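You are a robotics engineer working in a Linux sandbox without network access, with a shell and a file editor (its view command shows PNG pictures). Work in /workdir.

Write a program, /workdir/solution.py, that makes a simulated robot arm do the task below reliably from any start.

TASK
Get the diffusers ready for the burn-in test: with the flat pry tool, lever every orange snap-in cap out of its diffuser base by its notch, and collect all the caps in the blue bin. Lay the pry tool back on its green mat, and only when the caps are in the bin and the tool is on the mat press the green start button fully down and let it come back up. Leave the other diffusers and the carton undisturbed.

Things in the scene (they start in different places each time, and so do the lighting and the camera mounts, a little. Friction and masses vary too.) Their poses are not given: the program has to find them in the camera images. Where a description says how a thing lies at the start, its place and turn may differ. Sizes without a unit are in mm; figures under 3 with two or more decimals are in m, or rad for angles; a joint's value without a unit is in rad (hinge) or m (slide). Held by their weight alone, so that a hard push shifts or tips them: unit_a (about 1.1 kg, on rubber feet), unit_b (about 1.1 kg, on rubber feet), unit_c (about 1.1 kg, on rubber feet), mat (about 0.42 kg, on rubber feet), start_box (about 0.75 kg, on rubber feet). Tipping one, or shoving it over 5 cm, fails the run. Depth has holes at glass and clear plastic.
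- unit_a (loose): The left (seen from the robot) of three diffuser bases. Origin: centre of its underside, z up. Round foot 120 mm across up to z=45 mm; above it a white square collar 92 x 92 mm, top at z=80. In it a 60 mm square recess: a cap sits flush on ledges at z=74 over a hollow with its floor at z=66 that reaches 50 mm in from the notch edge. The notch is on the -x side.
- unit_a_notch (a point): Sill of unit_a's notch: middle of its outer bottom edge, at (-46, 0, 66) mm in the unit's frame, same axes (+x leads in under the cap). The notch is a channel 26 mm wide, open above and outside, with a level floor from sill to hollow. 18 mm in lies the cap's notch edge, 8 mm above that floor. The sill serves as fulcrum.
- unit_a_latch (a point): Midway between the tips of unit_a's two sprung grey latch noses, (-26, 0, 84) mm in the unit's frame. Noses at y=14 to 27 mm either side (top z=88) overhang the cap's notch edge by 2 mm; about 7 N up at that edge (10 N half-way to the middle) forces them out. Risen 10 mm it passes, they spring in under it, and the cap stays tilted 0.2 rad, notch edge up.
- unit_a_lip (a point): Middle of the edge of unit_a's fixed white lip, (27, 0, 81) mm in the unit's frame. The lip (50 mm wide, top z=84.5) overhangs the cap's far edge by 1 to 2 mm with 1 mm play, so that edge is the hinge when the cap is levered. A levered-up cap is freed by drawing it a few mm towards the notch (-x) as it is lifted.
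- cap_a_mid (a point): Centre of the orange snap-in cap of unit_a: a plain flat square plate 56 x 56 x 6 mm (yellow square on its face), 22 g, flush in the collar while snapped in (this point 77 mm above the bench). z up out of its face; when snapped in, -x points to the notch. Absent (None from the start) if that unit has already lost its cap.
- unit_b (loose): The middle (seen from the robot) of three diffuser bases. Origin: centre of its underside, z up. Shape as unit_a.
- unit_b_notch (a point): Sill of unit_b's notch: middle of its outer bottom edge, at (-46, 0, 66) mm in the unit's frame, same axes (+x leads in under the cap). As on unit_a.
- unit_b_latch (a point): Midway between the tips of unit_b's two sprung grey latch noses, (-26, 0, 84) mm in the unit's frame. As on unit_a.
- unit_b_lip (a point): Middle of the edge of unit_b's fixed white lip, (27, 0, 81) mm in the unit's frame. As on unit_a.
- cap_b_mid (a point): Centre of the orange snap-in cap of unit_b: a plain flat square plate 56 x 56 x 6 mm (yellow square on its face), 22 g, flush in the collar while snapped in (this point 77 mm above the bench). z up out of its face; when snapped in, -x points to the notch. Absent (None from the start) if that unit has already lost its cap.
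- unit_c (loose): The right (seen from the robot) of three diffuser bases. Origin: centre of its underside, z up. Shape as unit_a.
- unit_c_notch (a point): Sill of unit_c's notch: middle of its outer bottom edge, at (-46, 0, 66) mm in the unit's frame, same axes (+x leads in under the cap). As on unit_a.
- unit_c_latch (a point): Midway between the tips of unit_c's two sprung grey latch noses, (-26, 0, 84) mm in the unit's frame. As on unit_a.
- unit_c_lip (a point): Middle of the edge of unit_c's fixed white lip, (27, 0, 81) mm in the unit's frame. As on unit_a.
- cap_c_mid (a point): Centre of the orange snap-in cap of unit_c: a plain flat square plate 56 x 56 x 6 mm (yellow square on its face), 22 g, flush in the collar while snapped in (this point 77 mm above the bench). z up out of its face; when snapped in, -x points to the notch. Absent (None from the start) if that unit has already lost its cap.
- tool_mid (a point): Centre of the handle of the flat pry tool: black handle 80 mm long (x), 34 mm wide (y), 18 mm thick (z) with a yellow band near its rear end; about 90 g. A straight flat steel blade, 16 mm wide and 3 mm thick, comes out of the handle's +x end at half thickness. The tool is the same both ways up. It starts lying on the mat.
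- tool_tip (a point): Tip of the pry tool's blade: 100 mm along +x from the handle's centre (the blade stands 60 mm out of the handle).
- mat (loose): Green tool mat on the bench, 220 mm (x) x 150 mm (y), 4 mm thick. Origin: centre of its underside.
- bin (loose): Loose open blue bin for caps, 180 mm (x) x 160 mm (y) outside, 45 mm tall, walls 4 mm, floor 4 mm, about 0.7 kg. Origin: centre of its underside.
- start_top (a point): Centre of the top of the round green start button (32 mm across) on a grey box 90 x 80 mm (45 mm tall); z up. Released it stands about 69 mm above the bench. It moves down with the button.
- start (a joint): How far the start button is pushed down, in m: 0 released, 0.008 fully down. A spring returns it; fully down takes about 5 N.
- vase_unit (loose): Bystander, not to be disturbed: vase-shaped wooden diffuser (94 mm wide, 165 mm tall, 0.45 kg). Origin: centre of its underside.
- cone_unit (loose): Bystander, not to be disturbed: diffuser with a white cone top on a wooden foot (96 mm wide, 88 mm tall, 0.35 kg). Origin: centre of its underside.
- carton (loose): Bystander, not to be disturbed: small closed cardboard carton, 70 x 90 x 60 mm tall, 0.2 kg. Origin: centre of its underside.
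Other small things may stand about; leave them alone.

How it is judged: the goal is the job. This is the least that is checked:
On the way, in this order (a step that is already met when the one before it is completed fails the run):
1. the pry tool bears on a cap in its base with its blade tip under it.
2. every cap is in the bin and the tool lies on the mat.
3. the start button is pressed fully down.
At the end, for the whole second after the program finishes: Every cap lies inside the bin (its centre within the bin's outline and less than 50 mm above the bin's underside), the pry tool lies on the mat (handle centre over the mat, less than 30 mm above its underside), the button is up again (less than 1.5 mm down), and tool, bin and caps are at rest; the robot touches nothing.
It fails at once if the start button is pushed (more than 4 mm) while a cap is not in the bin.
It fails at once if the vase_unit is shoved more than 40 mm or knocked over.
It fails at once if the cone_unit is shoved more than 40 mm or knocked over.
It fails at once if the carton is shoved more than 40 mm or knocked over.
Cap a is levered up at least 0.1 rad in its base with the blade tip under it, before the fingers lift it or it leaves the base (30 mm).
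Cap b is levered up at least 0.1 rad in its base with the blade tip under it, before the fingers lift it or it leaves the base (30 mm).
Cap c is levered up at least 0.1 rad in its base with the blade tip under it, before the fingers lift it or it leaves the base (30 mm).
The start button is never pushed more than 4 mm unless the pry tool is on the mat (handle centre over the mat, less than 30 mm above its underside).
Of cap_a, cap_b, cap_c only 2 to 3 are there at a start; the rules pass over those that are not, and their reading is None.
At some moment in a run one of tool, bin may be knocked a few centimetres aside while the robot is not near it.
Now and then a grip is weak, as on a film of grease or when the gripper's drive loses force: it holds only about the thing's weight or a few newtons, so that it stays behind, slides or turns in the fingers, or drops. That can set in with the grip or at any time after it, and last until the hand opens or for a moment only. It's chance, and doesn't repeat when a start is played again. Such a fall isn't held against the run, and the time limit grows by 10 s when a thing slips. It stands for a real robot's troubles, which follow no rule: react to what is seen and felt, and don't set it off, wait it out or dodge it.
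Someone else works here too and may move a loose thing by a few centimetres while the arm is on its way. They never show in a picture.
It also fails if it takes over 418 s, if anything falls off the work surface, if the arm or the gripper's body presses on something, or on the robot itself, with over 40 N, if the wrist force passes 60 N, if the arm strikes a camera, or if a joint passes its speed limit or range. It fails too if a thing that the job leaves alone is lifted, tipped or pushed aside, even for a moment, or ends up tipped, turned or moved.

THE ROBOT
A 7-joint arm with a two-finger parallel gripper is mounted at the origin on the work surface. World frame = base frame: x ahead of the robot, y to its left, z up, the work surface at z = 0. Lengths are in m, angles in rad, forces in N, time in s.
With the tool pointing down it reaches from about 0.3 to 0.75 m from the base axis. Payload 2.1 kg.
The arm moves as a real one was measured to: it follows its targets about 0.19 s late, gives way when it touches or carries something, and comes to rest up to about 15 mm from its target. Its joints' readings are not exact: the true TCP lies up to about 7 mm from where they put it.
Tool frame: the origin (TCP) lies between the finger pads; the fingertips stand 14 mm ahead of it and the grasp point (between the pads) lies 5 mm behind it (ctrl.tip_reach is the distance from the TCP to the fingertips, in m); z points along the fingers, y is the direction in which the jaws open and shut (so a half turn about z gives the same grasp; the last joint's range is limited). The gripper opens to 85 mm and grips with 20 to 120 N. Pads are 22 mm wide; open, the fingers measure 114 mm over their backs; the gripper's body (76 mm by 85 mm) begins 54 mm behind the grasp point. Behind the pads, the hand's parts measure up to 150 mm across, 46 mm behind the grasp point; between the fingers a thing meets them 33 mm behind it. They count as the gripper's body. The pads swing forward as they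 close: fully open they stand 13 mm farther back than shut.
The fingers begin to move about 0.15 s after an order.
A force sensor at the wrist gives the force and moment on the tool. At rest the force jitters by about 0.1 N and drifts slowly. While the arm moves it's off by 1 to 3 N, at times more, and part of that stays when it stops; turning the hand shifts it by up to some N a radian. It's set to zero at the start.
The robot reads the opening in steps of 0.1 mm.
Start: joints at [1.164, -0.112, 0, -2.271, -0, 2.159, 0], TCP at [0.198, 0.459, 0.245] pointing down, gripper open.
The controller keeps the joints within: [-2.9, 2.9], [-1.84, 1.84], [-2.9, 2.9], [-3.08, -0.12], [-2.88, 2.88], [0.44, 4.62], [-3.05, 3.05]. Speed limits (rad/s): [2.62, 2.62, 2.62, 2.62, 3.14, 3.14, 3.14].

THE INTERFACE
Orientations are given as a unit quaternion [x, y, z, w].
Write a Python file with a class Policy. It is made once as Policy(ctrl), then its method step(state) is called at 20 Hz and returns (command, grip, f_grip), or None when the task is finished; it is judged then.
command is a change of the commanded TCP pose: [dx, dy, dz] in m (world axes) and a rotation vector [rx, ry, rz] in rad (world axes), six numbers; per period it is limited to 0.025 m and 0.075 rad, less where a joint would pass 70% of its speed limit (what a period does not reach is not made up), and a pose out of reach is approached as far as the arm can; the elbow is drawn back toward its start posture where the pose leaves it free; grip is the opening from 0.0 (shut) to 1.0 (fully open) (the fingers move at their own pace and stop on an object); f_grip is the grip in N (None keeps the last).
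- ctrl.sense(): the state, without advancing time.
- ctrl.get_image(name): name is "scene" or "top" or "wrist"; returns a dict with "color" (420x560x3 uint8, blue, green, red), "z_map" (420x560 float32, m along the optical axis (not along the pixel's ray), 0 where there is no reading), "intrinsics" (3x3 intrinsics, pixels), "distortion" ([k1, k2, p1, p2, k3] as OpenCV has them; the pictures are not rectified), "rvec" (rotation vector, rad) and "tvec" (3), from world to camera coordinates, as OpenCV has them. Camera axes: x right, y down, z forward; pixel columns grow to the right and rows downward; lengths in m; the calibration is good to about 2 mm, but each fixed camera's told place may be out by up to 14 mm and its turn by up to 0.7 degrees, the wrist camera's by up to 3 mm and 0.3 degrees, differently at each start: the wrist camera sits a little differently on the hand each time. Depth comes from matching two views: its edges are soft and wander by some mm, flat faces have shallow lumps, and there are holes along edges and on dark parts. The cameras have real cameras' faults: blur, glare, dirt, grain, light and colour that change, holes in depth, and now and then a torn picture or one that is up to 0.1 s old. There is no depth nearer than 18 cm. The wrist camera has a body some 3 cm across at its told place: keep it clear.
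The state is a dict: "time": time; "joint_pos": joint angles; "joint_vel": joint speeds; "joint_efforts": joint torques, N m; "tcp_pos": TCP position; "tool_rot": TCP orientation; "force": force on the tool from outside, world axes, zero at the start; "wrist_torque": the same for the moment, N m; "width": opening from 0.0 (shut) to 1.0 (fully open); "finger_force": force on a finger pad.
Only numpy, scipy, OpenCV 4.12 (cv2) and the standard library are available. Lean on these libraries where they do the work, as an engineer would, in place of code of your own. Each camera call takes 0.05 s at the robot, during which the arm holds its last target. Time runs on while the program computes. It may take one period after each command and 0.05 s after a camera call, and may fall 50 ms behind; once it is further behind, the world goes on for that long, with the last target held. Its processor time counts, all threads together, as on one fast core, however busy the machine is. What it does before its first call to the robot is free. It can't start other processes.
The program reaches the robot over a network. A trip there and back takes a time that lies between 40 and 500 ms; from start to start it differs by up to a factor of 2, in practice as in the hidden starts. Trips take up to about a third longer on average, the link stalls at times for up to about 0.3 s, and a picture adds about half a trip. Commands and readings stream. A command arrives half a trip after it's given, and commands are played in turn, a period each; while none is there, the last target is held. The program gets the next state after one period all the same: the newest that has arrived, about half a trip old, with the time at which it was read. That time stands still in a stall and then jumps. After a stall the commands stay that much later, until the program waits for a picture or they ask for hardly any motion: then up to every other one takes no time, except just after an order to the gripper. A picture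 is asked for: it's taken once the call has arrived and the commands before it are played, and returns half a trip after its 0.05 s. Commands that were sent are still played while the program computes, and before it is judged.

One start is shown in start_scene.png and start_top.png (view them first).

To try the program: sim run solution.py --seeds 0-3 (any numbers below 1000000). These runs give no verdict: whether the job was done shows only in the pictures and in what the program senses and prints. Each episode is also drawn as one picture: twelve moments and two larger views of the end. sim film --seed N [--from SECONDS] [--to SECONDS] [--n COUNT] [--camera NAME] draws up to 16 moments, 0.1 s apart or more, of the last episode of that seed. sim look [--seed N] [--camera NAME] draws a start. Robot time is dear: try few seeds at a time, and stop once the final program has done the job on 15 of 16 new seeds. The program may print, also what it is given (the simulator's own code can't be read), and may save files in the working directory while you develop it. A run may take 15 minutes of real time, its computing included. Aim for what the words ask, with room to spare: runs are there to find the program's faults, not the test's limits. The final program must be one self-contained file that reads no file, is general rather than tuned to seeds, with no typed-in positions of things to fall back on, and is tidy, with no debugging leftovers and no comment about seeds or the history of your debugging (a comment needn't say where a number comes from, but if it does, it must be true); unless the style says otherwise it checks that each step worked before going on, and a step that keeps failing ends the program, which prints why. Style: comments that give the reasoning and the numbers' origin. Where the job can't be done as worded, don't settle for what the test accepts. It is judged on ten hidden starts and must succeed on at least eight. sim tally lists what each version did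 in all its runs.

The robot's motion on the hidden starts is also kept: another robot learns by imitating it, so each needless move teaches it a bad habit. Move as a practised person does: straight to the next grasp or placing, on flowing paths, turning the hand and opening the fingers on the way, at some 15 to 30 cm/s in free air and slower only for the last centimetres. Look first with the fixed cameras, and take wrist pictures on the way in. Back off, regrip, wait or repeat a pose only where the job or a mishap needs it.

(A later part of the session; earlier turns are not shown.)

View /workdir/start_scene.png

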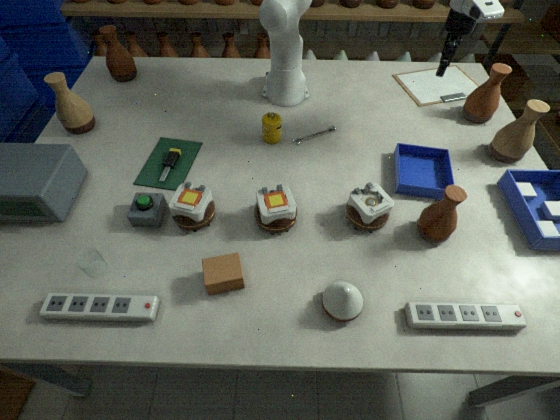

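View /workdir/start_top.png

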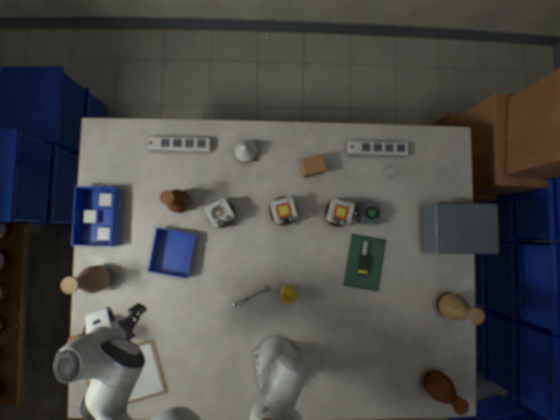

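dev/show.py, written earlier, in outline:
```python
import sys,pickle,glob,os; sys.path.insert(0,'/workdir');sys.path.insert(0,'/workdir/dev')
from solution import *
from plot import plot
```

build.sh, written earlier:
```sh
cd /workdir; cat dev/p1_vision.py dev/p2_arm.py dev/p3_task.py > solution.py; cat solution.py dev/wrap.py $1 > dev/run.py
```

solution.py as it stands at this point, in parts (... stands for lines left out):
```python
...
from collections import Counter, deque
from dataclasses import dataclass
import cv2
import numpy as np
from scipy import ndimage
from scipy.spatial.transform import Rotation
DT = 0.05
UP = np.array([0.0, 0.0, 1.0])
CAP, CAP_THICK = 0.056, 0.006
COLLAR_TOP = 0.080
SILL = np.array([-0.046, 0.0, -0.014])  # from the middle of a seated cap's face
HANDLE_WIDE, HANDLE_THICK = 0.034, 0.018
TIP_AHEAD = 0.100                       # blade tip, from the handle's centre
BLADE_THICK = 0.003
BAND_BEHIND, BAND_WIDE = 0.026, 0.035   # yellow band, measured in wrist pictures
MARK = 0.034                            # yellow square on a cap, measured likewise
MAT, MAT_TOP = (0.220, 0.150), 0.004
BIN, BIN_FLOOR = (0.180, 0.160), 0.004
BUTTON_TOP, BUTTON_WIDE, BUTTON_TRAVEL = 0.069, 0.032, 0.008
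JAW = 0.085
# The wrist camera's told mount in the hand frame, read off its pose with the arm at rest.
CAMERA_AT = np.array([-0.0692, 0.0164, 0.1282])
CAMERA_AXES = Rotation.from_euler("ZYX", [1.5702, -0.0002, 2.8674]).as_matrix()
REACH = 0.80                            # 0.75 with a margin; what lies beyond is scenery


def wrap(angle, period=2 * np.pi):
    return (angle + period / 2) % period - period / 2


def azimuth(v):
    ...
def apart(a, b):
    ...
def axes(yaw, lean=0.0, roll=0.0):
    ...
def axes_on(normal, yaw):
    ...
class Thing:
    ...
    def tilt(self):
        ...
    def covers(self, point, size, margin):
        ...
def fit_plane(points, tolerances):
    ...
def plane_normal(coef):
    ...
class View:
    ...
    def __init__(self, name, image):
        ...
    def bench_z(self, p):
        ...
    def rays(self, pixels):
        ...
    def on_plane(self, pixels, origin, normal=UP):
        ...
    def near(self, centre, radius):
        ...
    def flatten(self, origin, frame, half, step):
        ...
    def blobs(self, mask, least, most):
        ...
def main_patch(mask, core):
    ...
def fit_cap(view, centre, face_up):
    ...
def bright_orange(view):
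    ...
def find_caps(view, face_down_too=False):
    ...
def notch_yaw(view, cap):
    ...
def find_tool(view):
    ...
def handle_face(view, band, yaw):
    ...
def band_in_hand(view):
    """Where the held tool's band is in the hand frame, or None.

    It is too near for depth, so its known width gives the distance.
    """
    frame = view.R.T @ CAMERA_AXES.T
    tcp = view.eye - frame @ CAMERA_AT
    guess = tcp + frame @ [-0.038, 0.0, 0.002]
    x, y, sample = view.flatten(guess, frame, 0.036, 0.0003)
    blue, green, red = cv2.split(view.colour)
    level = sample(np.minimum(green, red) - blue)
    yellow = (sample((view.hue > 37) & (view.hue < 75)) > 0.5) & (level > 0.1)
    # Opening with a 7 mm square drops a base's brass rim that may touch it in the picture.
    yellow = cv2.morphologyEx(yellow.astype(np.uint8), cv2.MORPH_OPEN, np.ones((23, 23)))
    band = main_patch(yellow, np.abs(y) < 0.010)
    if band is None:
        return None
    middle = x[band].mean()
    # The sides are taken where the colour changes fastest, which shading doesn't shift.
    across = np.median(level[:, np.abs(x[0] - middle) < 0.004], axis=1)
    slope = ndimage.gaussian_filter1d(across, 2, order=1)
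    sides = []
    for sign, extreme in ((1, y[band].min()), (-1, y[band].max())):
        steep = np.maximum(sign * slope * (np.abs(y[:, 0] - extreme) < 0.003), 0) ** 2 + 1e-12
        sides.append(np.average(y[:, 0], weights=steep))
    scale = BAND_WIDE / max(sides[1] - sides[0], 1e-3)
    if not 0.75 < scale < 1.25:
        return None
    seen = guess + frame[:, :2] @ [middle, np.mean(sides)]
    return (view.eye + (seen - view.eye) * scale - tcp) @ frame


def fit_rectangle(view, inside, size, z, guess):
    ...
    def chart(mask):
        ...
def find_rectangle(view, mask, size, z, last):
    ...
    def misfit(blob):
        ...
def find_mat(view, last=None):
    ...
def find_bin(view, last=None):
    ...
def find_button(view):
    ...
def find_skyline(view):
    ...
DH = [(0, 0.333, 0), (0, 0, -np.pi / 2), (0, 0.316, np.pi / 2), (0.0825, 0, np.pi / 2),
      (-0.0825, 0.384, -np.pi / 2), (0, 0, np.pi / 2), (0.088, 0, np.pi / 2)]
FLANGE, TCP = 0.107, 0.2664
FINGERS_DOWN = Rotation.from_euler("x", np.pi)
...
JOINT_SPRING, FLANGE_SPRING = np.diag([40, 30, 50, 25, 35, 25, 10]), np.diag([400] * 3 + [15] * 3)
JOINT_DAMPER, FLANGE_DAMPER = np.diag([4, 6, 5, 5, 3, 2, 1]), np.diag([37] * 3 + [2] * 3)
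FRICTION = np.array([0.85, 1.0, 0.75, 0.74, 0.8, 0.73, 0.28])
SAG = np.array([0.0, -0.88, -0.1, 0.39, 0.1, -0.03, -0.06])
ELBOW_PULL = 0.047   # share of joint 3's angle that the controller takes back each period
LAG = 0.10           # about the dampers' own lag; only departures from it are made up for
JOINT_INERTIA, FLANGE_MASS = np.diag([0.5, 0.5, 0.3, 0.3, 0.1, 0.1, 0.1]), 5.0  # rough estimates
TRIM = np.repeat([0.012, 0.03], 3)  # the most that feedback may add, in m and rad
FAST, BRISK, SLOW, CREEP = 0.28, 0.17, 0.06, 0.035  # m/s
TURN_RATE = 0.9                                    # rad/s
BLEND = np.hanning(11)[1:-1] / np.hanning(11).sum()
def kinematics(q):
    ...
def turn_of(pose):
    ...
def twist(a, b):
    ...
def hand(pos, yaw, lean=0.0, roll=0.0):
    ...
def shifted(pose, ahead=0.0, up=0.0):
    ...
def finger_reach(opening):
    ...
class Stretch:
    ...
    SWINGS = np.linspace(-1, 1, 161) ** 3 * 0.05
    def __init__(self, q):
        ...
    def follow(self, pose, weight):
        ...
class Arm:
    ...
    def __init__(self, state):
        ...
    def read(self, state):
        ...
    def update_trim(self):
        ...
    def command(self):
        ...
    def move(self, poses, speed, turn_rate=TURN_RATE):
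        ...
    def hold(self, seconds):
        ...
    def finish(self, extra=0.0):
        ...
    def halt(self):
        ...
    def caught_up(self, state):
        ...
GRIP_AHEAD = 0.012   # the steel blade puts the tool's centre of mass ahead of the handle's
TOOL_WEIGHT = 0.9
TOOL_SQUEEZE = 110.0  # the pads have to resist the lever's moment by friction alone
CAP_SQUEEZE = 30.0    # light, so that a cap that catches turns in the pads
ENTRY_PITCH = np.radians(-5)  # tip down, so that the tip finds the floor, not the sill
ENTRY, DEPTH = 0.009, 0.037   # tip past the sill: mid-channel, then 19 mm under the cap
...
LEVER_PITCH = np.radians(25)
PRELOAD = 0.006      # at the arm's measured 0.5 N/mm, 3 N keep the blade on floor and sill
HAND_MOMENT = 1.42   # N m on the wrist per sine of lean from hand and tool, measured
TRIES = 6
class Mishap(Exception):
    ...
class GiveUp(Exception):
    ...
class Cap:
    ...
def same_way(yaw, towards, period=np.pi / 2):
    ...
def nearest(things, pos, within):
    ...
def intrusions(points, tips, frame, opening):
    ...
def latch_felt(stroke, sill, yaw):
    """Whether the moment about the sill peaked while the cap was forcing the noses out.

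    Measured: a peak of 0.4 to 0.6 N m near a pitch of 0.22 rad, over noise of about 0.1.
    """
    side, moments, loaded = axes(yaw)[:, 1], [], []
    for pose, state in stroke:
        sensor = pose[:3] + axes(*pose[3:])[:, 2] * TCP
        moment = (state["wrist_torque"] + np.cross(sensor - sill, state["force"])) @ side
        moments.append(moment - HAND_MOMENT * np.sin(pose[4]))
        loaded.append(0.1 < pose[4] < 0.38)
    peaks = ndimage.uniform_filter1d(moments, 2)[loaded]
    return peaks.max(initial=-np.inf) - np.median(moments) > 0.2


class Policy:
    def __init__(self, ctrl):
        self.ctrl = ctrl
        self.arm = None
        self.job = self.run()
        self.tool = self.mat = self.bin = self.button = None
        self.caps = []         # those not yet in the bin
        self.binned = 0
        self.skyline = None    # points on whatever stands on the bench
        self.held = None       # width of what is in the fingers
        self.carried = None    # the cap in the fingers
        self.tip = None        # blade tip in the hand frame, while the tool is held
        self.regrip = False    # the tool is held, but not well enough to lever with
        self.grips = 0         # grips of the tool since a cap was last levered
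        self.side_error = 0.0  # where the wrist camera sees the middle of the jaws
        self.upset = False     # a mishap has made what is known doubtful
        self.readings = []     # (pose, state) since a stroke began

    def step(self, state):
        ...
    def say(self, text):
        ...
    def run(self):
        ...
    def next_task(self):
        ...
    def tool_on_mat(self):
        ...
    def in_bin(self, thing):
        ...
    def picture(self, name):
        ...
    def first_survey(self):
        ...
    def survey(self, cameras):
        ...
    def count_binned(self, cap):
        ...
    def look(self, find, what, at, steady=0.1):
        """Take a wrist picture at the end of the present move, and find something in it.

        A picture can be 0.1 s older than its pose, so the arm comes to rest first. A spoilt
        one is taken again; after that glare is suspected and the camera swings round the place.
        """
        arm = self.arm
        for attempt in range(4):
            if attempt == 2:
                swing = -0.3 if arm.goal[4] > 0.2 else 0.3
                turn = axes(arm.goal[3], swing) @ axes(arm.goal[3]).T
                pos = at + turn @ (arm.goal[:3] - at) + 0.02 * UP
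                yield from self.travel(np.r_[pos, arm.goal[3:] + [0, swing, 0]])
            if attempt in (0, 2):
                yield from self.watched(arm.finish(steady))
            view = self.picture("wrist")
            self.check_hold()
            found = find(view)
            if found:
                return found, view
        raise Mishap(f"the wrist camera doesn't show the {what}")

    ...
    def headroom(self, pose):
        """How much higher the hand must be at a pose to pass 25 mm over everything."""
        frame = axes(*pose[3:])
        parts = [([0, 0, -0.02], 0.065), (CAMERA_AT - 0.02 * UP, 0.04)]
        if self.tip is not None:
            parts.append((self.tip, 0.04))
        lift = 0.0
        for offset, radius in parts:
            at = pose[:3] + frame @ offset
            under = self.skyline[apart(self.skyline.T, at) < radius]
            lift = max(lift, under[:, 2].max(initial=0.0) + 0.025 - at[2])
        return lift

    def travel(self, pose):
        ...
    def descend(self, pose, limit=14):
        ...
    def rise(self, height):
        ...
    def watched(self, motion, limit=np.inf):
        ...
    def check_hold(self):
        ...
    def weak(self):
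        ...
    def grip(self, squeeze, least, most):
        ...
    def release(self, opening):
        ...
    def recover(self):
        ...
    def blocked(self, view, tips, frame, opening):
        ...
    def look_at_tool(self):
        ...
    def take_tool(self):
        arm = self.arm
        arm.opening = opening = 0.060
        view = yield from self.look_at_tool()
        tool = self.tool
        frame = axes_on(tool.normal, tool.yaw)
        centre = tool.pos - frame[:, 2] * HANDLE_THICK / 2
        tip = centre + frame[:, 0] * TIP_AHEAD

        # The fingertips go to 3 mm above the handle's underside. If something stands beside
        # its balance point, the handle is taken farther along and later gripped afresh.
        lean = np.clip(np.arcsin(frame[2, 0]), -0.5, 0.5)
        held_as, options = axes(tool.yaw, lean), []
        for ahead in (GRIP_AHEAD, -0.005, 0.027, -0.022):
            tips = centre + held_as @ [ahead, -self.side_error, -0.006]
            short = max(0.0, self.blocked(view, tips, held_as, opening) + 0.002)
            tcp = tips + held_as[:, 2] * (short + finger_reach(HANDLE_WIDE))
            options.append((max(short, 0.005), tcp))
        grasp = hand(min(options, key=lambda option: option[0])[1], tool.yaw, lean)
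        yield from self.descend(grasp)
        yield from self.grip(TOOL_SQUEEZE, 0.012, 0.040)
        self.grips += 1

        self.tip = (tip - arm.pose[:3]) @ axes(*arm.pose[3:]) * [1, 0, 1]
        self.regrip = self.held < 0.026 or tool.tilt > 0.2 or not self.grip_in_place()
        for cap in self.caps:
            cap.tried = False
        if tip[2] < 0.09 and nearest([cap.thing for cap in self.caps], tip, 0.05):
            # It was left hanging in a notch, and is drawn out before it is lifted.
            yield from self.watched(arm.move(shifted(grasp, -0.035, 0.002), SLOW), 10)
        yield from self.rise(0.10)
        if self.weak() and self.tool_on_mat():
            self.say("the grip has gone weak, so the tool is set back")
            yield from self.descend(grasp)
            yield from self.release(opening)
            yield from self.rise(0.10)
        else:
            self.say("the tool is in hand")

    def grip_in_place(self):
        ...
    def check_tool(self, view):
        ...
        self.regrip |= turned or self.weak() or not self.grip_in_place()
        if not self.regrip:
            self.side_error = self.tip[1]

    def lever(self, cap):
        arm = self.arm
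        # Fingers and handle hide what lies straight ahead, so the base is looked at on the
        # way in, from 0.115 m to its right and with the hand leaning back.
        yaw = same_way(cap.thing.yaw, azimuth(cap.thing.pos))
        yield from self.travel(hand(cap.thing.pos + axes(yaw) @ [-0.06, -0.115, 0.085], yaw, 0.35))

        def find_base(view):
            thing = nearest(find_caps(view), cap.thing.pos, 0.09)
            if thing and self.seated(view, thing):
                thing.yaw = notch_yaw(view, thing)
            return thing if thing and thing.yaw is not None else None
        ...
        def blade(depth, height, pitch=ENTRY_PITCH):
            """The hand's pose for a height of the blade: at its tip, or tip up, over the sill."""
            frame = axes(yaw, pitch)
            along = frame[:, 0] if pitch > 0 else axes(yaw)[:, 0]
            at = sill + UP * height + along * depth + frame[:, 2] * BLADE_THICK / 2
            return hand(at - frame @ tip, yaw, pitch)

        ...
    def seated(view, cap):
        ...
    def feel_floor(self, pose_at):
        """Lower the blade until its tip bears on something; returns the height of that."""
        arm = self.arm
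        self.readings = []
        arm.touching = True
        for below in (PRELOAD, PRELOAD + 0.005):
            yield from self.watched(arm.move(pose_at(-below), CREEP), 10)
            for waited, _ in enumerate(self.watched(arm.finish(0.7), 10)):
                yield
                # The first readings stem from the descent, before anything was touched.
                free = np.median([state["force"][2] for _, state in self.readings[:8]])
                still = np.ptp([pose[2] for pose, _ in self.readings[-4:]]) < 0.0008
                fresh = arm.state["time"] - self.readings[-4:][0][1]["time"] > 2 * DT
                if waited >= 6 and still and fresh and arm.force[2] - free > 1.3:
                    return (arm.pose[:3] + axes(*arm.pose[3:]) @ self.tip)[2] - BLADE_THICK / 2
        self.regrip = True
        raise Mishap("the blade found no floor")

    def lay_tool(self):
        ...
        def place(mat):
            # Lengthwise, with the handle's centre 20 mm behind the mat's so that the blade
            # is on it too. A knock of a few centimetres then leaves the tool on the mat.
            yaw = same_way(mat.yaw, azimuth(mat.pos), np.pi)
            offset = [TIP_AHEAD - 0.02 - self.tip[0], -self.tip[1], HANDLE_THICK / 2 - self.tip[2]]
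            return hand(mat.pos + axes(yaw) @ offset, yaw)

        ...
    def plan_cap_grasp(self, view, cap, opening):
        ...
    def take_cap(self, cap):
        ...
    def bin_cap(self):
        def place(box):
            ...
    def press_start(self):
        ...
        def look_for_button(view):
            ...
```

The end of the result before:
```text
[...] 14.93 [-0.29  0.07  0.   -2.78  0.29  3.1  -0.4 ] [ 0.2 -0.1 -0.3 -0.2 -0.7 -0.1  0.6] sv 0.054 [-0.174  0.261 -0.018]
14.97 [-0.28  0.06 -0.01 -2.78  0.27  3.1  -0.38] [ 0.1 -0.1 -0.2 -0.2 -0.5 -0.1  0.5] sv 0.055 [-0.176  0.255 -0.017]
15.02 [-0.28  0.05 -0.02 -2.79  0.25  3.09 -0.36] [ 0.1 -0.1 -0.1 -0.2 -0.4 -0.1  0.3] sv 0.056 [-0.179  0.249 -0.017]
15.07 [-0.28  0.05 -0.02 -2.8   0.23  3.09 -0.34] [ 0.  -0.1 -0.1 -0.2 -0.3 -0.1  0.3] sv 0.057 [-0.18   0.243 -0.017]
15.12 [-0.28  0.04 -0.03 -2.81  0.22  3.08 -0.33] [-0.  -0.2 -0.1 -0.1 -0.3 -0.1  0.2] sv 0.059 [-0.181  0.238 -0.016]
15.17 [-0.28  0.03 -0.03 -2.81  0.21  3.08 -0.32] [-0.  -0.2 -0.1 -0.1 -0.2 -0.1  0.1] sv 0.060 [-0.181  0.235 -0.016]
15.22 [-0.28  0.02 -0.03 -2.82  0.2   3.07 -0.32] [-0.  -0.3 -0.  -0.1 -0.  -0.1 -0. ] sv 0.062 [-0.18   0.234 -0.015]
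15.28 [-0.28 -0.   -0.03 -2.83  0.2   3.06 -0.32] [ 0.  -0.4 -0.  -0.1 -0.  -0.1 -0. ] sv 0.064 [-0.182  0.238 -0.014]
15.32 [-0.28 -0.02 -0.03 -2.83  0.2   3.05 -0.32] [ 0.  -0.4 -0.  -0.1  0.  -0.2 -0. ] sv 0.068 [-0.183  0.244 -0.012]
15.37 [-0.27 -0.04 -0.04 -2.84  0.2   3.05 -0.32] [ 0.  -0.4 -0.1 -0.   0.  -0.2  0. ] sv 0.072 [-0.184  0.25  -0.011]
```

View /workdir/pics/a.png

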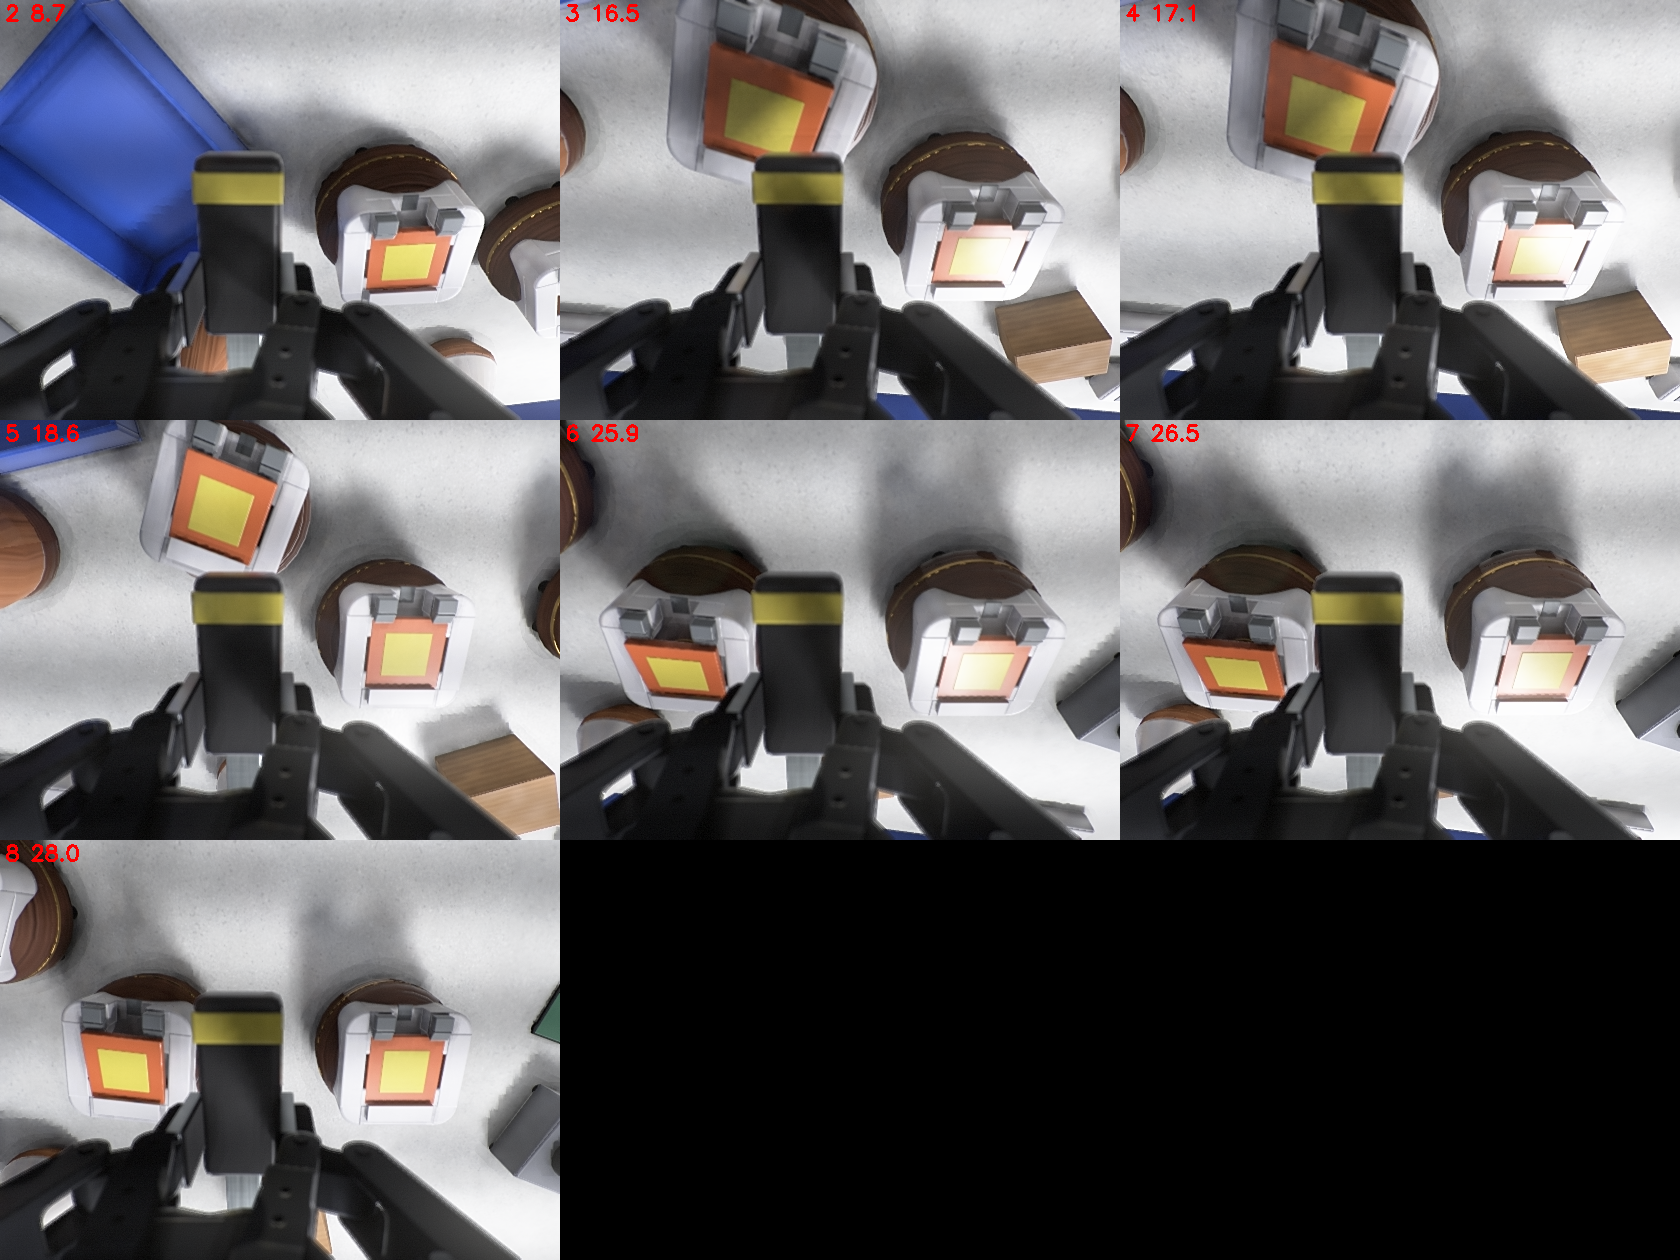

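```bash
cd /workdir && cat > dev/t13.py <<'E'
from show import *
for f in sorted(glob.glob('data/r_*pkl'))[1:]:
    log,pics,said=pickle.load(open(f,'rb'))
    q=np.array([l[0]['joint_pos'] for l in log]);P=np.array([l[2] for l in log]);v=np.array([np.abs(l[0]['joint_vel'])/np.array([2.62]*4+[3.14]*3) for l in log])
    sv=np.array([np.linalg.svd(kinematics(x)[2])[1][-1] for x in q])
    o=[]
    lab,n=ndimage.label((P[:,4]>0.3))
    for k in range(1,n+1):
        i=np.flatnonzero(lab==k); j=i[P[i,4].argmax()]; w=slice(max(0,i[0]-10),i[-1]+10)
        o.append('%s r%.3f dy%+.2f q2%+.2f sv%.2f v%.2f'%('L' if P[j,2]<0.09 else 'k',np.hypot(*P[j,:2]),wrap(P[j,3]-azimuth(P[j])),q[j,1],sv[w].min(),v[w].max()))
    print(f[-9:-4],' | '.join(x for x in o if x[0]=='L')); print('     ',' | '.join(x for x in o if x[0]=='k'))
E
python3 dev/t13.py; cat dev/armsim.py
```

```text
_8055 L r0.551 dy+0.03 q2+0.31 sv0.10 v0.29 | L r0.589 dy+0.07 q2+0.38 sv0.12 v0.28
      k r0.592 dy+0.17 q2+0.11 sv0.17 v0.33 | k r0.638 dy+0.23 q2+0.24 sv0.15 v0.34
_8054 L r0.577 dy-0.30 q2+0.39 sv0.11 v0.29 | L r0.539 dy-0.13 q2+0.32 sv0.10 v0.29
      k r0.586 dy-0.11 q2+0.10 sv0.17 v0.37 | k r0.570 dy+0.06 q2+0.05 sv0.16 v0.31
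_8049 L r0.528 dy-0.22 q2+0.31 sv0.08 v0.35 | L r0.586 dy-0.24 q2+0.39 sv0.12 v0.27
      k r0.558 dy+0.03 q2+0.03 sv0.15 v0.35 | k r0.613 dy-0.01 q2+0.14 sv0.14 v0.33
_8051 L r0.518 dy-0.14 q2+0.27 sv0.08 v0.31 | L r0.536 dy-0.34 q2+0.33 sv0.08 v0.43 | L r0.542 dy-0.19 q2+0.32 sv0.09 v0.28
      k r0.550 dy+0.11 q2+0.01 sv0.15 v0.35 | k r0.540 dy-0.13 q2-0.03 sv0.13 v0.34 | k r0.568 dy+0.02 q2+0.04 sv0.15 v0.39
13689 L r0.501 dy+0.02 q2+0.24 sv0.07 v0.32 | L r0.468 dy+0.09 q2+0.20 sv0.04 v0.57
      k r0.545 dy+0.22 q2-0.01 sv0.08 v0.33 | k r0.526 dy+0.31 q2-0.05 sv0.11 v0.32 | k r0.521 dy+0.28 q2-0.08 sv0.09 v0.32
13686 L r0.567 dy-0.07 q2+0.35 sv0.11 v0.31 | L r0.504 dy-0.25 q2+0.32 sv0.07 v0.53 | L r0.497 dy-0.26 q2+0.31 sv0.07 v0.53
      k r0.616 dy+0.13 q2+0.18 sv0.16 v0.34 | k r0.534 dy-0.01 q2-0.03 sv0.14 v0.36 | k r0.530 dy+0.05 q2-0.04 sv0.12 v0.34
13687 L r0.564 dy+0.10 q2+0.33 sv0.10 v0.27 | L r0.559 dy-0.08 q2+0.32 sv0.10 v0.31 | L r0.523 dy-0.08 q2+0.27 sv0.08 v0.32
      k r0.628 dy+0.32 q2+0.24 sv0.09 v0.39 | k r0.594 dy+0.09 q2+0.12 sv0.14 v0.35 | k r0.565 dy+0.15 q2+0.05 sv0.14 v0.35
13690 L r0.506 dy+0.01 q2+0.24 sv0.08 v0.32 | L r0.581 dy+0.03 q2+0.36 sv0.12 v0.30 | L r0.544 dy-0.03 q2+0.30 sv0.10 v0.31
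      k r0.561 dy+0.18 q2+0.04 sv0.16 v0.32 | k r0.557 dy+0.22 q2+0.02 sv0.16 v0.32 | k r0.559 dy+0.23 q2+0.02 sv0.16 v0.33 | k r0.639 dy+0.18 q2+0.23 sv0.12 v0.34 | k r0.595 dy+0.13 q2+0.12 sv0.14 v0.34
20388 L r0.492 dy+0.01 q2+0.23 sv0.07 v0.33 | L r0.603 dy-0.26 q2+0.42 sv0.12 v0.28
      k r0.538 dy+0.24 q2-0.01 sv0.15 v0.31 | k r0.539 dy+0.23 q2-0.01 sv0.15 v0.31 | k r0.612 dy-0.05 q2+0.17 sv0.11 v0.36
20389 L r0.516 dy+0.24 q2+0.32 sv0.08 v0.38 | L r0.574 dy-0.04 q2+0.36 sv0.11 v0.31
      k r0.588 dy+0.42 q2+0.11 sv0.18 v0.34 | k r0.618 dy+0.14 q2+0.18 sv0.13 v0.19 | k r0.616 dy+0.16 q2+0.18 sv0.15 v0.32
20386 L r0.532 dy+0.16 q2+0.30 sv0.09 v0.32 | L r0.548 dy+0.02 q2+0.33 sv0.13 v0.47 | L r0.585 dy+0.10 q2+0.38 sv0.12 v0.30
      k r0.591 dy+0.34 q2+0.13 sv0.15 v0.32 | k r0.639 dy+0.25 q2+0.24 sv0.14 v0.32 | k r0.636 dy+0.23 q2+0.23 sv0.19 v0.32
29785 L r0.552 dy-0.08 q2+0.32 sv0.10 v0.31
      k r0.583 dy+0.15 q2+0.01 sv0.20 v0.28 | k r0.525 dy+0.38 q2+0.02 sv0.14 v0.45 | k r0.538 dy+0.42 q2-0.02 sv0.17 v0.14 | k r0.539 dy+0.43 q2-0.02 sv0.17 v0.14 | k r0.538 dy+0.42 q2-0.02 sv0.17 v0.14 | k r0.539 dy+0.42 q2-0.02 sv0.17 v0.13 | k r0.537 dy+0.41 q2-0.02 sv0.17 v0.13
29788 L r0.532 dy+0.15 q2+0.30 sv0.09 v0.31 | L r0.493 dy-0.17 q2+0.27 sv0.08 v0.09 | L r0.494 dy-0.15 q2+0.23 sv0.08 v0.25 | L r0.584 dy+0.10 q2+0.38 sv0.12 v0.30
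      k r0.591 dy+0.34 q2+0.13 sv0.15 v0.33 | k r0.638 dy+0.26 q2+0.24 sv0.14 v0.30 | k r0.639 dy+0.27 q2+0.23 sv0.20 v0.31
29781 L r0.592 dy+0.21 q2+0.40 sv0.13 v0.28 | L r0.481 dy+0.11 q2+0.22 sv0.06 v0.33 | L r0.585 dy+0.14 q2+0.38 sv0.12 v0.30
      k r0.645 dy+0.32 q2+0.25 sv0.19 v0.31 | k r0.542 dy+0.42 q2+0.12 sv0.16 v0.37 | k r0.539 dy+0.31 q2-0.02 sv0.16 v0.31 | k r0.633 dy+0.27 q2+0.23 sv0.12 v0.45
29787 L r0.586 dy-0.14 q2+0.38 sv0.12 v0.30 | L r0.496 dy-0.26 q2+0.31 sv0.06 v0.54 | L r0.532 dy-0.33 q2+0.34 sv0.09 v0.42
      k r0.605 dy+0.04 q2+0.12 sv0.11 v0.36 | k r0.506 dy+0.03 q2-0.04 sv0.15 v0.35 | k r0.525 dy-0.15 q2-0.06 sv0.11 v0.18 | k r0.533 dy-0.15 q2-0.04 sv0.14 v0.16 | k r0.536 dy-0.12 q2-0.03 sv0.14 v0.34
_6897 L r0.579 dy-0.20 q2+0.37 sv0.12 v0.28 | L r0.548 dy+0.01 q2+0.31 sv0.10 v0.31
      k r0.608 dy+0.00 q2+0.17 sv0.12 v0.36 | k r0.606 dy+0.24 q2+0.14 sv0.17 v0.40
_6892 L r0.552 dy-0.07 q2+0.32 sv0.10 v0.31 | L r0.469 dy+0.24 q2+0.31 sv0.05 v0.65
      k r0.583 dy+0.15 q2+0.01 sv0.20 v0.28 | k r0.525 dy+0.38 q2+0.03 sv0.14 v0.43
_6893 L r0.525 dy-0.13 q2+0.29 sv0.09 v0.32 | L r0.502 dy+0.04 q2+0.24 sv0.07 v0.33 | L r0.529 dy+0.23 q2+0.31 sv0.09 v0.34
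      k r0.549 dy+0.09 q2+0.01 sv0.15 v0.32 | k r0.550 dy+0.27 q2+0.00 sv0.13 v0.47 | k r0.597 dy+0.42 q2+0.14 sv0.12 v0.36
_6894 L r0.457 dy+0.14 q2+0.21 sv0.03 v0.69 | L r0.518 dy+0.24 q2+0.30 sv0.08 v0.37 | L r0.490 dy-0.04 q2+0.23 sv0.06 v0.34
      k r0.504 dy+0.26 q2-0.13 sv0.08 v0.34 | k r0.587 dy+0.40 q2+0.13 sv0.06 v0.42 | k r0.535 dy+0.17 q2-0.02 sv0.11 v0.45
from fit2 import *
from kin import fk,frames
import solution as so
MS=[4.97,.647,3.229,3.588,1.226,1.667,.7355+1.3];CM=[(0,0,-.05),(0,-.03,0),(.028,.04,-.067),(-.053,.104,.027),(-.012,.04,-.038),(.06,-.014,-.01),(0,0,.13)];IN=[.01,.02,.025,.025,.02,.004,.008]
def mass(q):
    F=frames(q);Z=np.array([T[:3,2] for T in F]);O=np.array([T[:3,3] for T in F]);M=np.eye(7)*.1
    for i,T in enumerate(F):
        c=T[:3,:3]@CM[i]+T[:3,3];Jv=np.cross(Z,c-O);Jv[i+1:]=0;Jw=Z.copy();Jw[i+1:]=0;M+=MS[i]*Jv@Jv.T+IN[i]*Jw@Jw.T
    return M
KQ=np.diag([40.,30,50,25,35,25,10]);DQ=np.diag([4.,6,5,5,3,2,1]);KX=np.diag([400.]*3+[15]*3);DX=np.diag([37.]*3+[2]*3)
class Sim:
    def __init__(s,q,fs=1.,bias=(0,-.88,-.1,.39,.1,-.03,-.06),k=.047):
        s.q=q.copy();s.v=np.zeros(7);s.qd=q.copy();s.p,s.r,_=fk(q,.2664);s.f=np.array([.85,1.0,.75,.74,.8,.73,.28])*fs;s.b=np.array(bias);s.k=k;s.t=0;s.fr=np.zeros(7);s.old=q.copy()
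    def play(s,c):
        s.old=s.qd.copy()
        if c is not None:
            s.p=s.p+c[:3];s.r=cv2.Rodrigues(c[3:])[0]@s.r
            for it in range(2):
                x,Rm,J=fk(s.qd,.2664);Ji=np.linalg.pinv(J);s.qd=s.qd+Ji@np.r_[s.p-x,cv2.Rodrigues(s.r@Rm.T)[0].ravel()]
                if it==0: s.qd=s.qd+(np.eye(7)-Ji@J)[:,2]*(-s.qd[2])*s.k
        J=fk(s.q,.107)[2];K=KQ+J.T@KX@J;D=DQ+J.T@DX@J;M=mass(s.q);h=.01;A=np.linalg.inv(M+h*D+h*h*K)
        for i in range(5):
            v=A@(M@s.v+h*(K@(s.old+(s.qd-s.old)*(i+1)/5-s.q)-s.b))+h*A@s.fr
            for it in range(12):
                for j in range(7):
                    n=min(max(s.fr[j]-v[j]/(h*A[j,j]),-s.f[j]),s.f[j]);v+=h*A[:,j]*(n-s.fr[j]);s.fr[j]=n
            s.v=v;s.q=s.q+h*v
        s.t+=.05
        x,Rm,_=fk(s.q,.2664)
        return dict(time=s.t,joint_pos=s.q.copy(),joint_vel=s.v.copy(),tcp_pos=x,tool_rot=Rotation.from_matrix(Rm).as_quat(),force=np.zeros(3),width=1)
def errors(W,P):
    err=[]
    for i in range(len(P)):
        due=W[max(0,i-22):max(1,i-4)]; due=np.vstack([due[:-1]*(1-a)+due[1:]*a for a in np.linspace(0,1,9)]) if len(due)>1 else due
        n=due[np.linalg.norm((due-P[i])*[1,1,1,.2,.2,.2],axis=1).argmin()]; e=P[i]-n; err.append(np.r_[e[:3]@axes(n[3])*1000,np.degrees(e[3:])])
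    return np.array(err)
def closed(log,pics,ArmC,n,delay=9,**kw):
    sim=Sim(log[0][0]['joint_pos'],**kw);st=sim.play(None);a=ArmC(st);Q=deque([st]*delay);at={p[3] for p in pics};P=[];W=[];T=[]
    for k in range(n):
        if k in at:
            for _ in range(delay+2): Q.append(sim.play(None));Q.popleft()
            a.caught_up()
        a.read(Q.popleft());a.goal=log[k][1];a.window.extend([a.goal]*len(a.window));c=a.command()[0];Q.append(sim.play(c));P.append(a.pose);W.append(a.wanted);T.append(a.trim[:3]*1000)
    return np.array(W),np.array(P),np.array(T)
if __name__=='__main__':
    log,pics,said=load('222660');n=620
    sim=Sim(log[0][0]['joint_pos']);st=sim.play(None);a=Arm(st);Q=deque([st]*9);at={p[3] for p in pics};P=[]
    for k in range(n):
        if k in at:
            for _ in range(11): Q.append(sim.play(None));Q.popleft()
        a.read(Q.popleft());P.append(a.pose);Q.append(sim.play(log[k][5]))
    W=np.array([l[1] for l in log[:n]]);E0=errors(W,np.array([a.read(l[0]) or a.pose for l in log[:n]]));E1=errors(W,np.array(P))
    plot(np.arange(n)/20,[('xyz ypr'.replace(' ','')[k]+' real/model',np.clip(np.c_[E0[:,k],E1[:,k]],-8,8)) for k in range(6)],'pics/b.png')
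```

```bash
cd /workdir && cat > dev/t14.py <<'E'
import sys; sys.path[:0]=['/workdir','/workdir/dev']
import numpy as np
from multiprocessing import Pool
from solution import *
def run(a):
    g,r,dy,ll=a
    cap=np.array([r,0,.08]);yaw=dy;sill=cap+axes(yaw)@SILL;tip=np.array([.088,0,-.008])
    def blade(depth,height,pitch=ENTRY_PITCH):
        frame=axes(yaw,pitch);along=frame[:,0] if pitch>0 else axes(yaw)[:,0]
        return hand(sill+UP*height+along*depth+frame[:,2]*.0015-frame@tip,yaw,pitch+g)
    look=hand(cap+axes(yaw)@[-.06,-.115,.085],yaw,ll)
    q=np.array([0,0,0,-2.3,0,2.3,0.]); lim=np.array([2.62]*4+[3.14]*3)
    def ik(q,pose):
        p,t,J,_=kinematics(q);Ji=J.T@np.linalg.inv(J@J.T+1e-4*np.eye(6))
        q=q+Ji@np.r_[pose[:3]-p,(turn_of(pose)*t.inv()).as_rotvec()]+(np.eye(7)-Ji@J)[:,2]*(-q[2])*.047
        return q
    p0=hand(np.array([.45,-.2,.2]),-.4)
    for _ in range(60): q=ik(q,p0)
    class A: goal=p0
    arm=A();out=[];win=deque([p0]*9,9)
    legs=[('l',look,FAST,.9),('l',None,0,0),('e',blade(ENTRY,.055),FAST,.9),('e',blade(ENTRY,-.006),SLOW,.9),('e',blade(DEPTH,-.006),CREEP,.9),('s',[blade(DEPTH,-.006,p) for p in np.linspace(0,LEVER_PITCH,8)],SLOW,.35),('s',None,0,0),('s',[blade(DEPTH-.008,.002,.25),blade(-.003,.008,.2)],SLOW,.6),('s',blade(-.005,.05,.25),BRISK,.9)]
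    res={}
    for n,p,v,w in legs:
        for _ in (range(10) if p is None else Arm.move(arm,p,v,w)):
            win.append(arm.goal);q1=ik(q,BLEND@win);res[n]=max(res.get(n,0),(np.abs(q1-q)/DT/lim).max());q=q1;res['q4']=max(res.get('q4',-9),q[3]);res['q4m']=min(res.get('q4m',9),q[3])
    return res
if __name__=='__main__':
  with Pool() as P:
    for g,ll in ((0,.35),(-.15,.25),(-.2,.2),(-.25,.15),(-.3,.1)):
        print('grip lean',g,'look',ll)
        for r in (.50,.53,.55,.58,.62,.72):
            R=P.map(run,[(g,r,dy,ll) for dy in (-.35,-.15,.15,.35)])
            print('  r',r,*['%s %.2f'%(k,max(x[k] for x in R)) for k in ('l','e','s','q4')],'%.2f'%min(x['q4m'] for x in R))
E
python3 dev/t14.py
```

```text
grip lean 0 look 0.35
  r 0.5 l 0.50 e 0.46 s 2.15 q4 -2.35 -2.98
  r 0.53 l 0.49 e 0.46 s 3.53 q4 -2.35 -2.89
  r 0.55 l 0.48 e 0.45 s 2.05 q4 -2.35 -2.83
  r 0.58 l 0.46 e 0.43 s 1.01 q4 -2.35 -2.74
  r 0.62 l 0.42 e 0.38 s 0.84 q4 -2.22 -2.62
  r 0.72 l 0.30 e 0.37 s 0.38 q4 -1.83 -2.35
grip lean -0.15 look 0.25
  r 0.5 l 0.43 e 0.36 s 1.61 q4 -2.35 -2.88
  r 0.53 l 0.40 e 0.36 s 0.87 q4 -2.35 -2.79
  r 0.55 l 0.36 e 0.35 s 0.69 q4 -2.34 -2.74
  r 0.58 l 0.35 e 0.34 s 0.48 q4 -2.23 -2.66
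  r 0.62 l 0.32 e 0.35 s 0.32 q4 -2.08 -2.54
  r 0.72 l 0.30 e 0.37 s 0.30 q4 -1.64 -2.35
grip lean -0.2 look 0.2
  r 0.5 l 0.41 e 0.32 s 0.88 q4 -2.35 -2.86
  r 0.53 l 0.36 e 0.33 s 0.63 q4 -2.35 -2.78
  r 0.55 l 0.34 e 0.33 s 0.49 q4 -2.29 -2.72
  r 0.58 l 0.32 e 0.33 s 0.35 q4 -2.18 -2.63
  r 0.62 l 0.29 e 0.34 s 0.30 q4 -2.03 -2.50
  r 0.72 l 0.32 e 0.37 s 0.29 q4 -1.57 -2.35
grip lean -0.25 look 0.15
  r 0.5 l 0.37 e 0.31 s 0.56 q4 -2.35 -2.84
  r 0.53 l 0.31 e 0.32 s 0.42 q4 -2.32 -2.75
  r 0.55 l 0.29 e 0.32 s 0.34 q4 -2.24 -2.69
  r 0.58 l 0.28 e 0.33 s 0.30 q4 -2.13 -2.60
  r 0.62 l 0.26 e 0.34 s 0.30 q4 -1.97 -2.47
  r 0.72 l 0.34 e 0.36 s 0.29 q4 -1.50 -2.35
grip lean -0.3 look 0.1
  r 0.5 l 0.32 e 0.30 s 0.35 q4 -2.35 -2.81
  r 0.53 l 0.27 e 0.31 s 0.30 q4 -2.27 -2.72
  r 0.55 l 0.26 e 0.31 s 0.30 q4 -2.19 -2.66
  r 0.58 l 0.25 e 0.32 s 0.29 q4 -2.08 -2.56
  r 0.62 l 0.24 e 0.33 s 0.29 q4 -1.92 -2.43
  r 0.72 l 0.37 e 0.36 s 0.29 q4 -1.42 -2.35
```

```bash
cd /workdir && cp -r dev dev_before_lean 2>/dev/null; cat > dev/ed.py <<'E'
def edit(p,pairs):
    s=open(p).read()
    for a,b in pairs:
        assert s.count(a)==1,(s.count(a),a)
        s=s.replace(a,b)
    open(p,'w').write(s)
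E
python3 - <<'E'
import sys; sys.path.insert(0,'dev')
from ed import edit
edit('dev/p1_vision.py',[
('''REACH = 0.80 ''','''# The tool is gripped with the hand leaning towards the blade. Held square, the lever stroke
# would end near a lean of 0.35, where the arm is singular at the nearer bases (0.55 m out).
GRIP_LEAN = -0.25
TOOL_AXES = Rotation.from_euler("y", GRIP_LEAN).as_matrix()  # in the hand frame
REACH = 0.80 '''),
('''    """Where the held tool's band is in the hand frame, or None.
''','''    """Where the held tool's band is, from the TCP along the tool's axes, or None.
'''),
('''    frame = view.R.T @ CAMERA_AXES.T
    tcp = view.eye - frame @ CAMERA_AT
    guess = tcp + frame @ [-0.038, 0.0, 0.002]
''','''    hand_axes = view.R.T @ CAMERA_AXES.T
    tcp, frame = view.eye - hand_axes @ CAMERA_AT, hand_axes @ TOOL_AXES
    guess = tcp + frame @ [-0.038, 0.0, 0.0]
'''),
])
edit('dev/p3_task.py',[
("loaded.append(0.1 < pose[4] < 0.38)","loaded.append(0.1 < pose[4] - GRIP_LEAN < 0.38)"),
("# blade tip in the hand frame, while the tool is held","# held tool's tip, from the TCP along the tool's axes"),
('''                swing = -0.3 if arm.goal[4] > 0.2 else 0.3
''','''                # Leaning back close in, or forward far out, would near a singular posture.
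                swing = 0.3 if arm.goal[4] < 0 or np.hypot(*arm.goal[:2]) > 0.6 else -0.3
'''),
("parts.append((self.tip, 0.04))","parts.append((TOOL_AXES @ self.tip, 0.04))"),
('''        # The fingertips go to 3 mm above the handle's underside. If something stands beside
        # its balance point, the handle is taken farther along and later gripped afresh.
        lean = np.clip(np.arcsin(frame[2, 0]), -0.5, 0.5)
''','''        # The pads' low corners go to 2 mm above the handle's underside. If something stands
        # beside its balance point, the handle is taken farther along and later gripped afresh.
        lean = np.clip(np.arcsin(frame[2, 0]) + GRIP_LEAN, -0.5, 0.3)
'''),
('''            tips = centre + held_as @ [ahead, -self.side_error, -0.006]
''','''            tips = centre + held_as @ (TOOL_AXES @ [ahead, -self.side_error, 0] - 0.0045 * UP)
'''),
("self.tip = (tip - arm.pose[:3]) @ axes(*arm.pose[3:]) * [1, 0, 1]","self.tip = (tip - arm.pose[:3]) @ axes(*arm.pose[3:]) @ TOOL_AXES * [1, 0, 1]"),
('''        # way in, from 0.115 m to its right and with the hand leaning back.
''','''        # way in, from 0.115 m to its right and with the hand leaning back a little.
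'''),
("axes(yaw) @ [-0.06, -0.115, 0.085], yaw, 0.35))","axes(yaw) @ [-0.042, -0.115, 0.095], yaw, 0.15))"),
("return hand(at - frame @ tip, yaw, pitch)","return hand(at - frame @ tip, yaw, pitch + GRIP_LEAN)"),
('''                    return (arm.pose[:3] + axes(*arm.pose[3:]) @ self.tip)[2] - BLADE_THICK / 2
''','''                    tip = arm.pose[:3] + axes(*arm.pose[3:]) @ TOOL_AXES @ self.tip
                    return tip[2] - BLADE_THICK / 2
'''),
("return hand(mat.pos + axes(yaw) @ offset, yaw)","return hand(mat.pos + axes(yaw) @ offset, yaw, GRIP_LEAN)"),
])
E
sh dev/build.sh; python3 -m pyflakes solution.py; python3 -c "
from solution import *
print(np.round(axes(0,GRIP_LEAN)@TOOL_AXES,3))"; sim run dev/run.py --seeds 16,18,19,20
```

```text
[[ 1.  0. -0.]
 [ 0.  1.  0.]
 [-0.  0.  1.]]
seed 16: ran (72.69 s, 0.31 s of it while the program computed)
  peaks (forces smoothed over 0.04 s; joint_speed as a share of its limit): {'wrist_N': 14.65, 'joint_speed': 0.45}; upsets: ['bin was moved 20 mm at 7.8 s']
  printed:
      0.4 s: 3 caps to do
      5.1 s: the tool is in hand
     14.7 s: a cap is levered up
     24.6 s: a cap is levered up
     32.2 s: a cap is levered up
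     35.9 s: the tool is on the mat
     44.9 s: cap 1 is in the bin
     53.8 s: cap 2 is in the bin
     63.1 s: cap 3 is in the bin
     71.2 s: done: the button took 14 N at 10 mm and is up again
    /workdir/data/r_224692_13125.pkl
seed 18: ran (73.8 s, 0.33 s of it while the program computed)
  peaks (forces smoothed over 0.04 s; joint_speed as a share of its limit): {'wrist_N': 15.83, 'joint_speed': 0.31}; upsets: ['tool knocked at 39.1 s', 'bin was moved 35 mm at 44.7 s']
  printed:
      0.3 s: 3 caps to do
      6.6 s: the grip has gone weak, so the tool is set back
     11.4 s: the tool is in hand
     19.0 s: a cap is levered up
     26.3 s: a cap is levered up
     33.6 s: a cap is levered up
     37.9 s: the tool is on the mat
     46.9 s: cap 1 is in the bin
     55.6 s: cap 2 is in the bin
     64.8 s: cap 3 is in the bin
     72.3 s: done: the button took 15 N at 9 mm and is up again
    /workdir/data/r_224692_13126.pkl
seed 19: ran (72.87 s, 0.3 s of it while the program computed)
  peaks (forces smoothed over 0.04 s; joint_speed as a share of its limit): {'wrist_N': 15.43, 'joint_speed': 0.31}; upsets: ['bin knocked at 12.3 s']
  printed:
      0.5 s: 3 caps to do
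      5.6 s: the tool is in hand
     14.9 s: a cap is levered up
     22.9 s: a cap is levered up
     30.4 s: a cap is levered up
     34.0 s: the tool is on the mat
     44.3 s: cap 1 is in the bin
     54.0 s: cap 2 is in the bin
     64.6 s: cap 3 is in the bin
     71.3 s: done: the button took 14 N at 9 mm and is up again
    /workdir/data/r_224689_13130.pkl
seed 20: ran (54.52 s, 0.33 s of it while the program computed)
  peaks (forces smoothed over 0.04 s; joint_speed as a share of its limit): {'wrist_N': 15.0, 'joint_speed': 0.28}; upsets: ['bin was moved 26 mm at 2.0 s']
  printed:
      1.0 s: 2 caps to do
      7.6 s: the tool is in hand
     15.5 s: a cap is levered up
     23.6 s: a cap is levered up
     28.3 s: the tool is on the mat
     37.8 s: cap 1 is in the bin
     46.9 s: cap 2 is in the bin
     53.0 s: done: the button took 14 N at 8 mm and is up again
    /workdir/data/r_224667_13128.pkl
seed 16 drawn, picture: /workdir/pics/film_33_16.png
seed 18 drawn, picture: /workdir/pics/film_33_18.png
seed 19 drawn, picture: /workdir/pics/film_33_19.png
seed 20 drawn, picture: /workdir/pics/film_33_20.png
4 run
```

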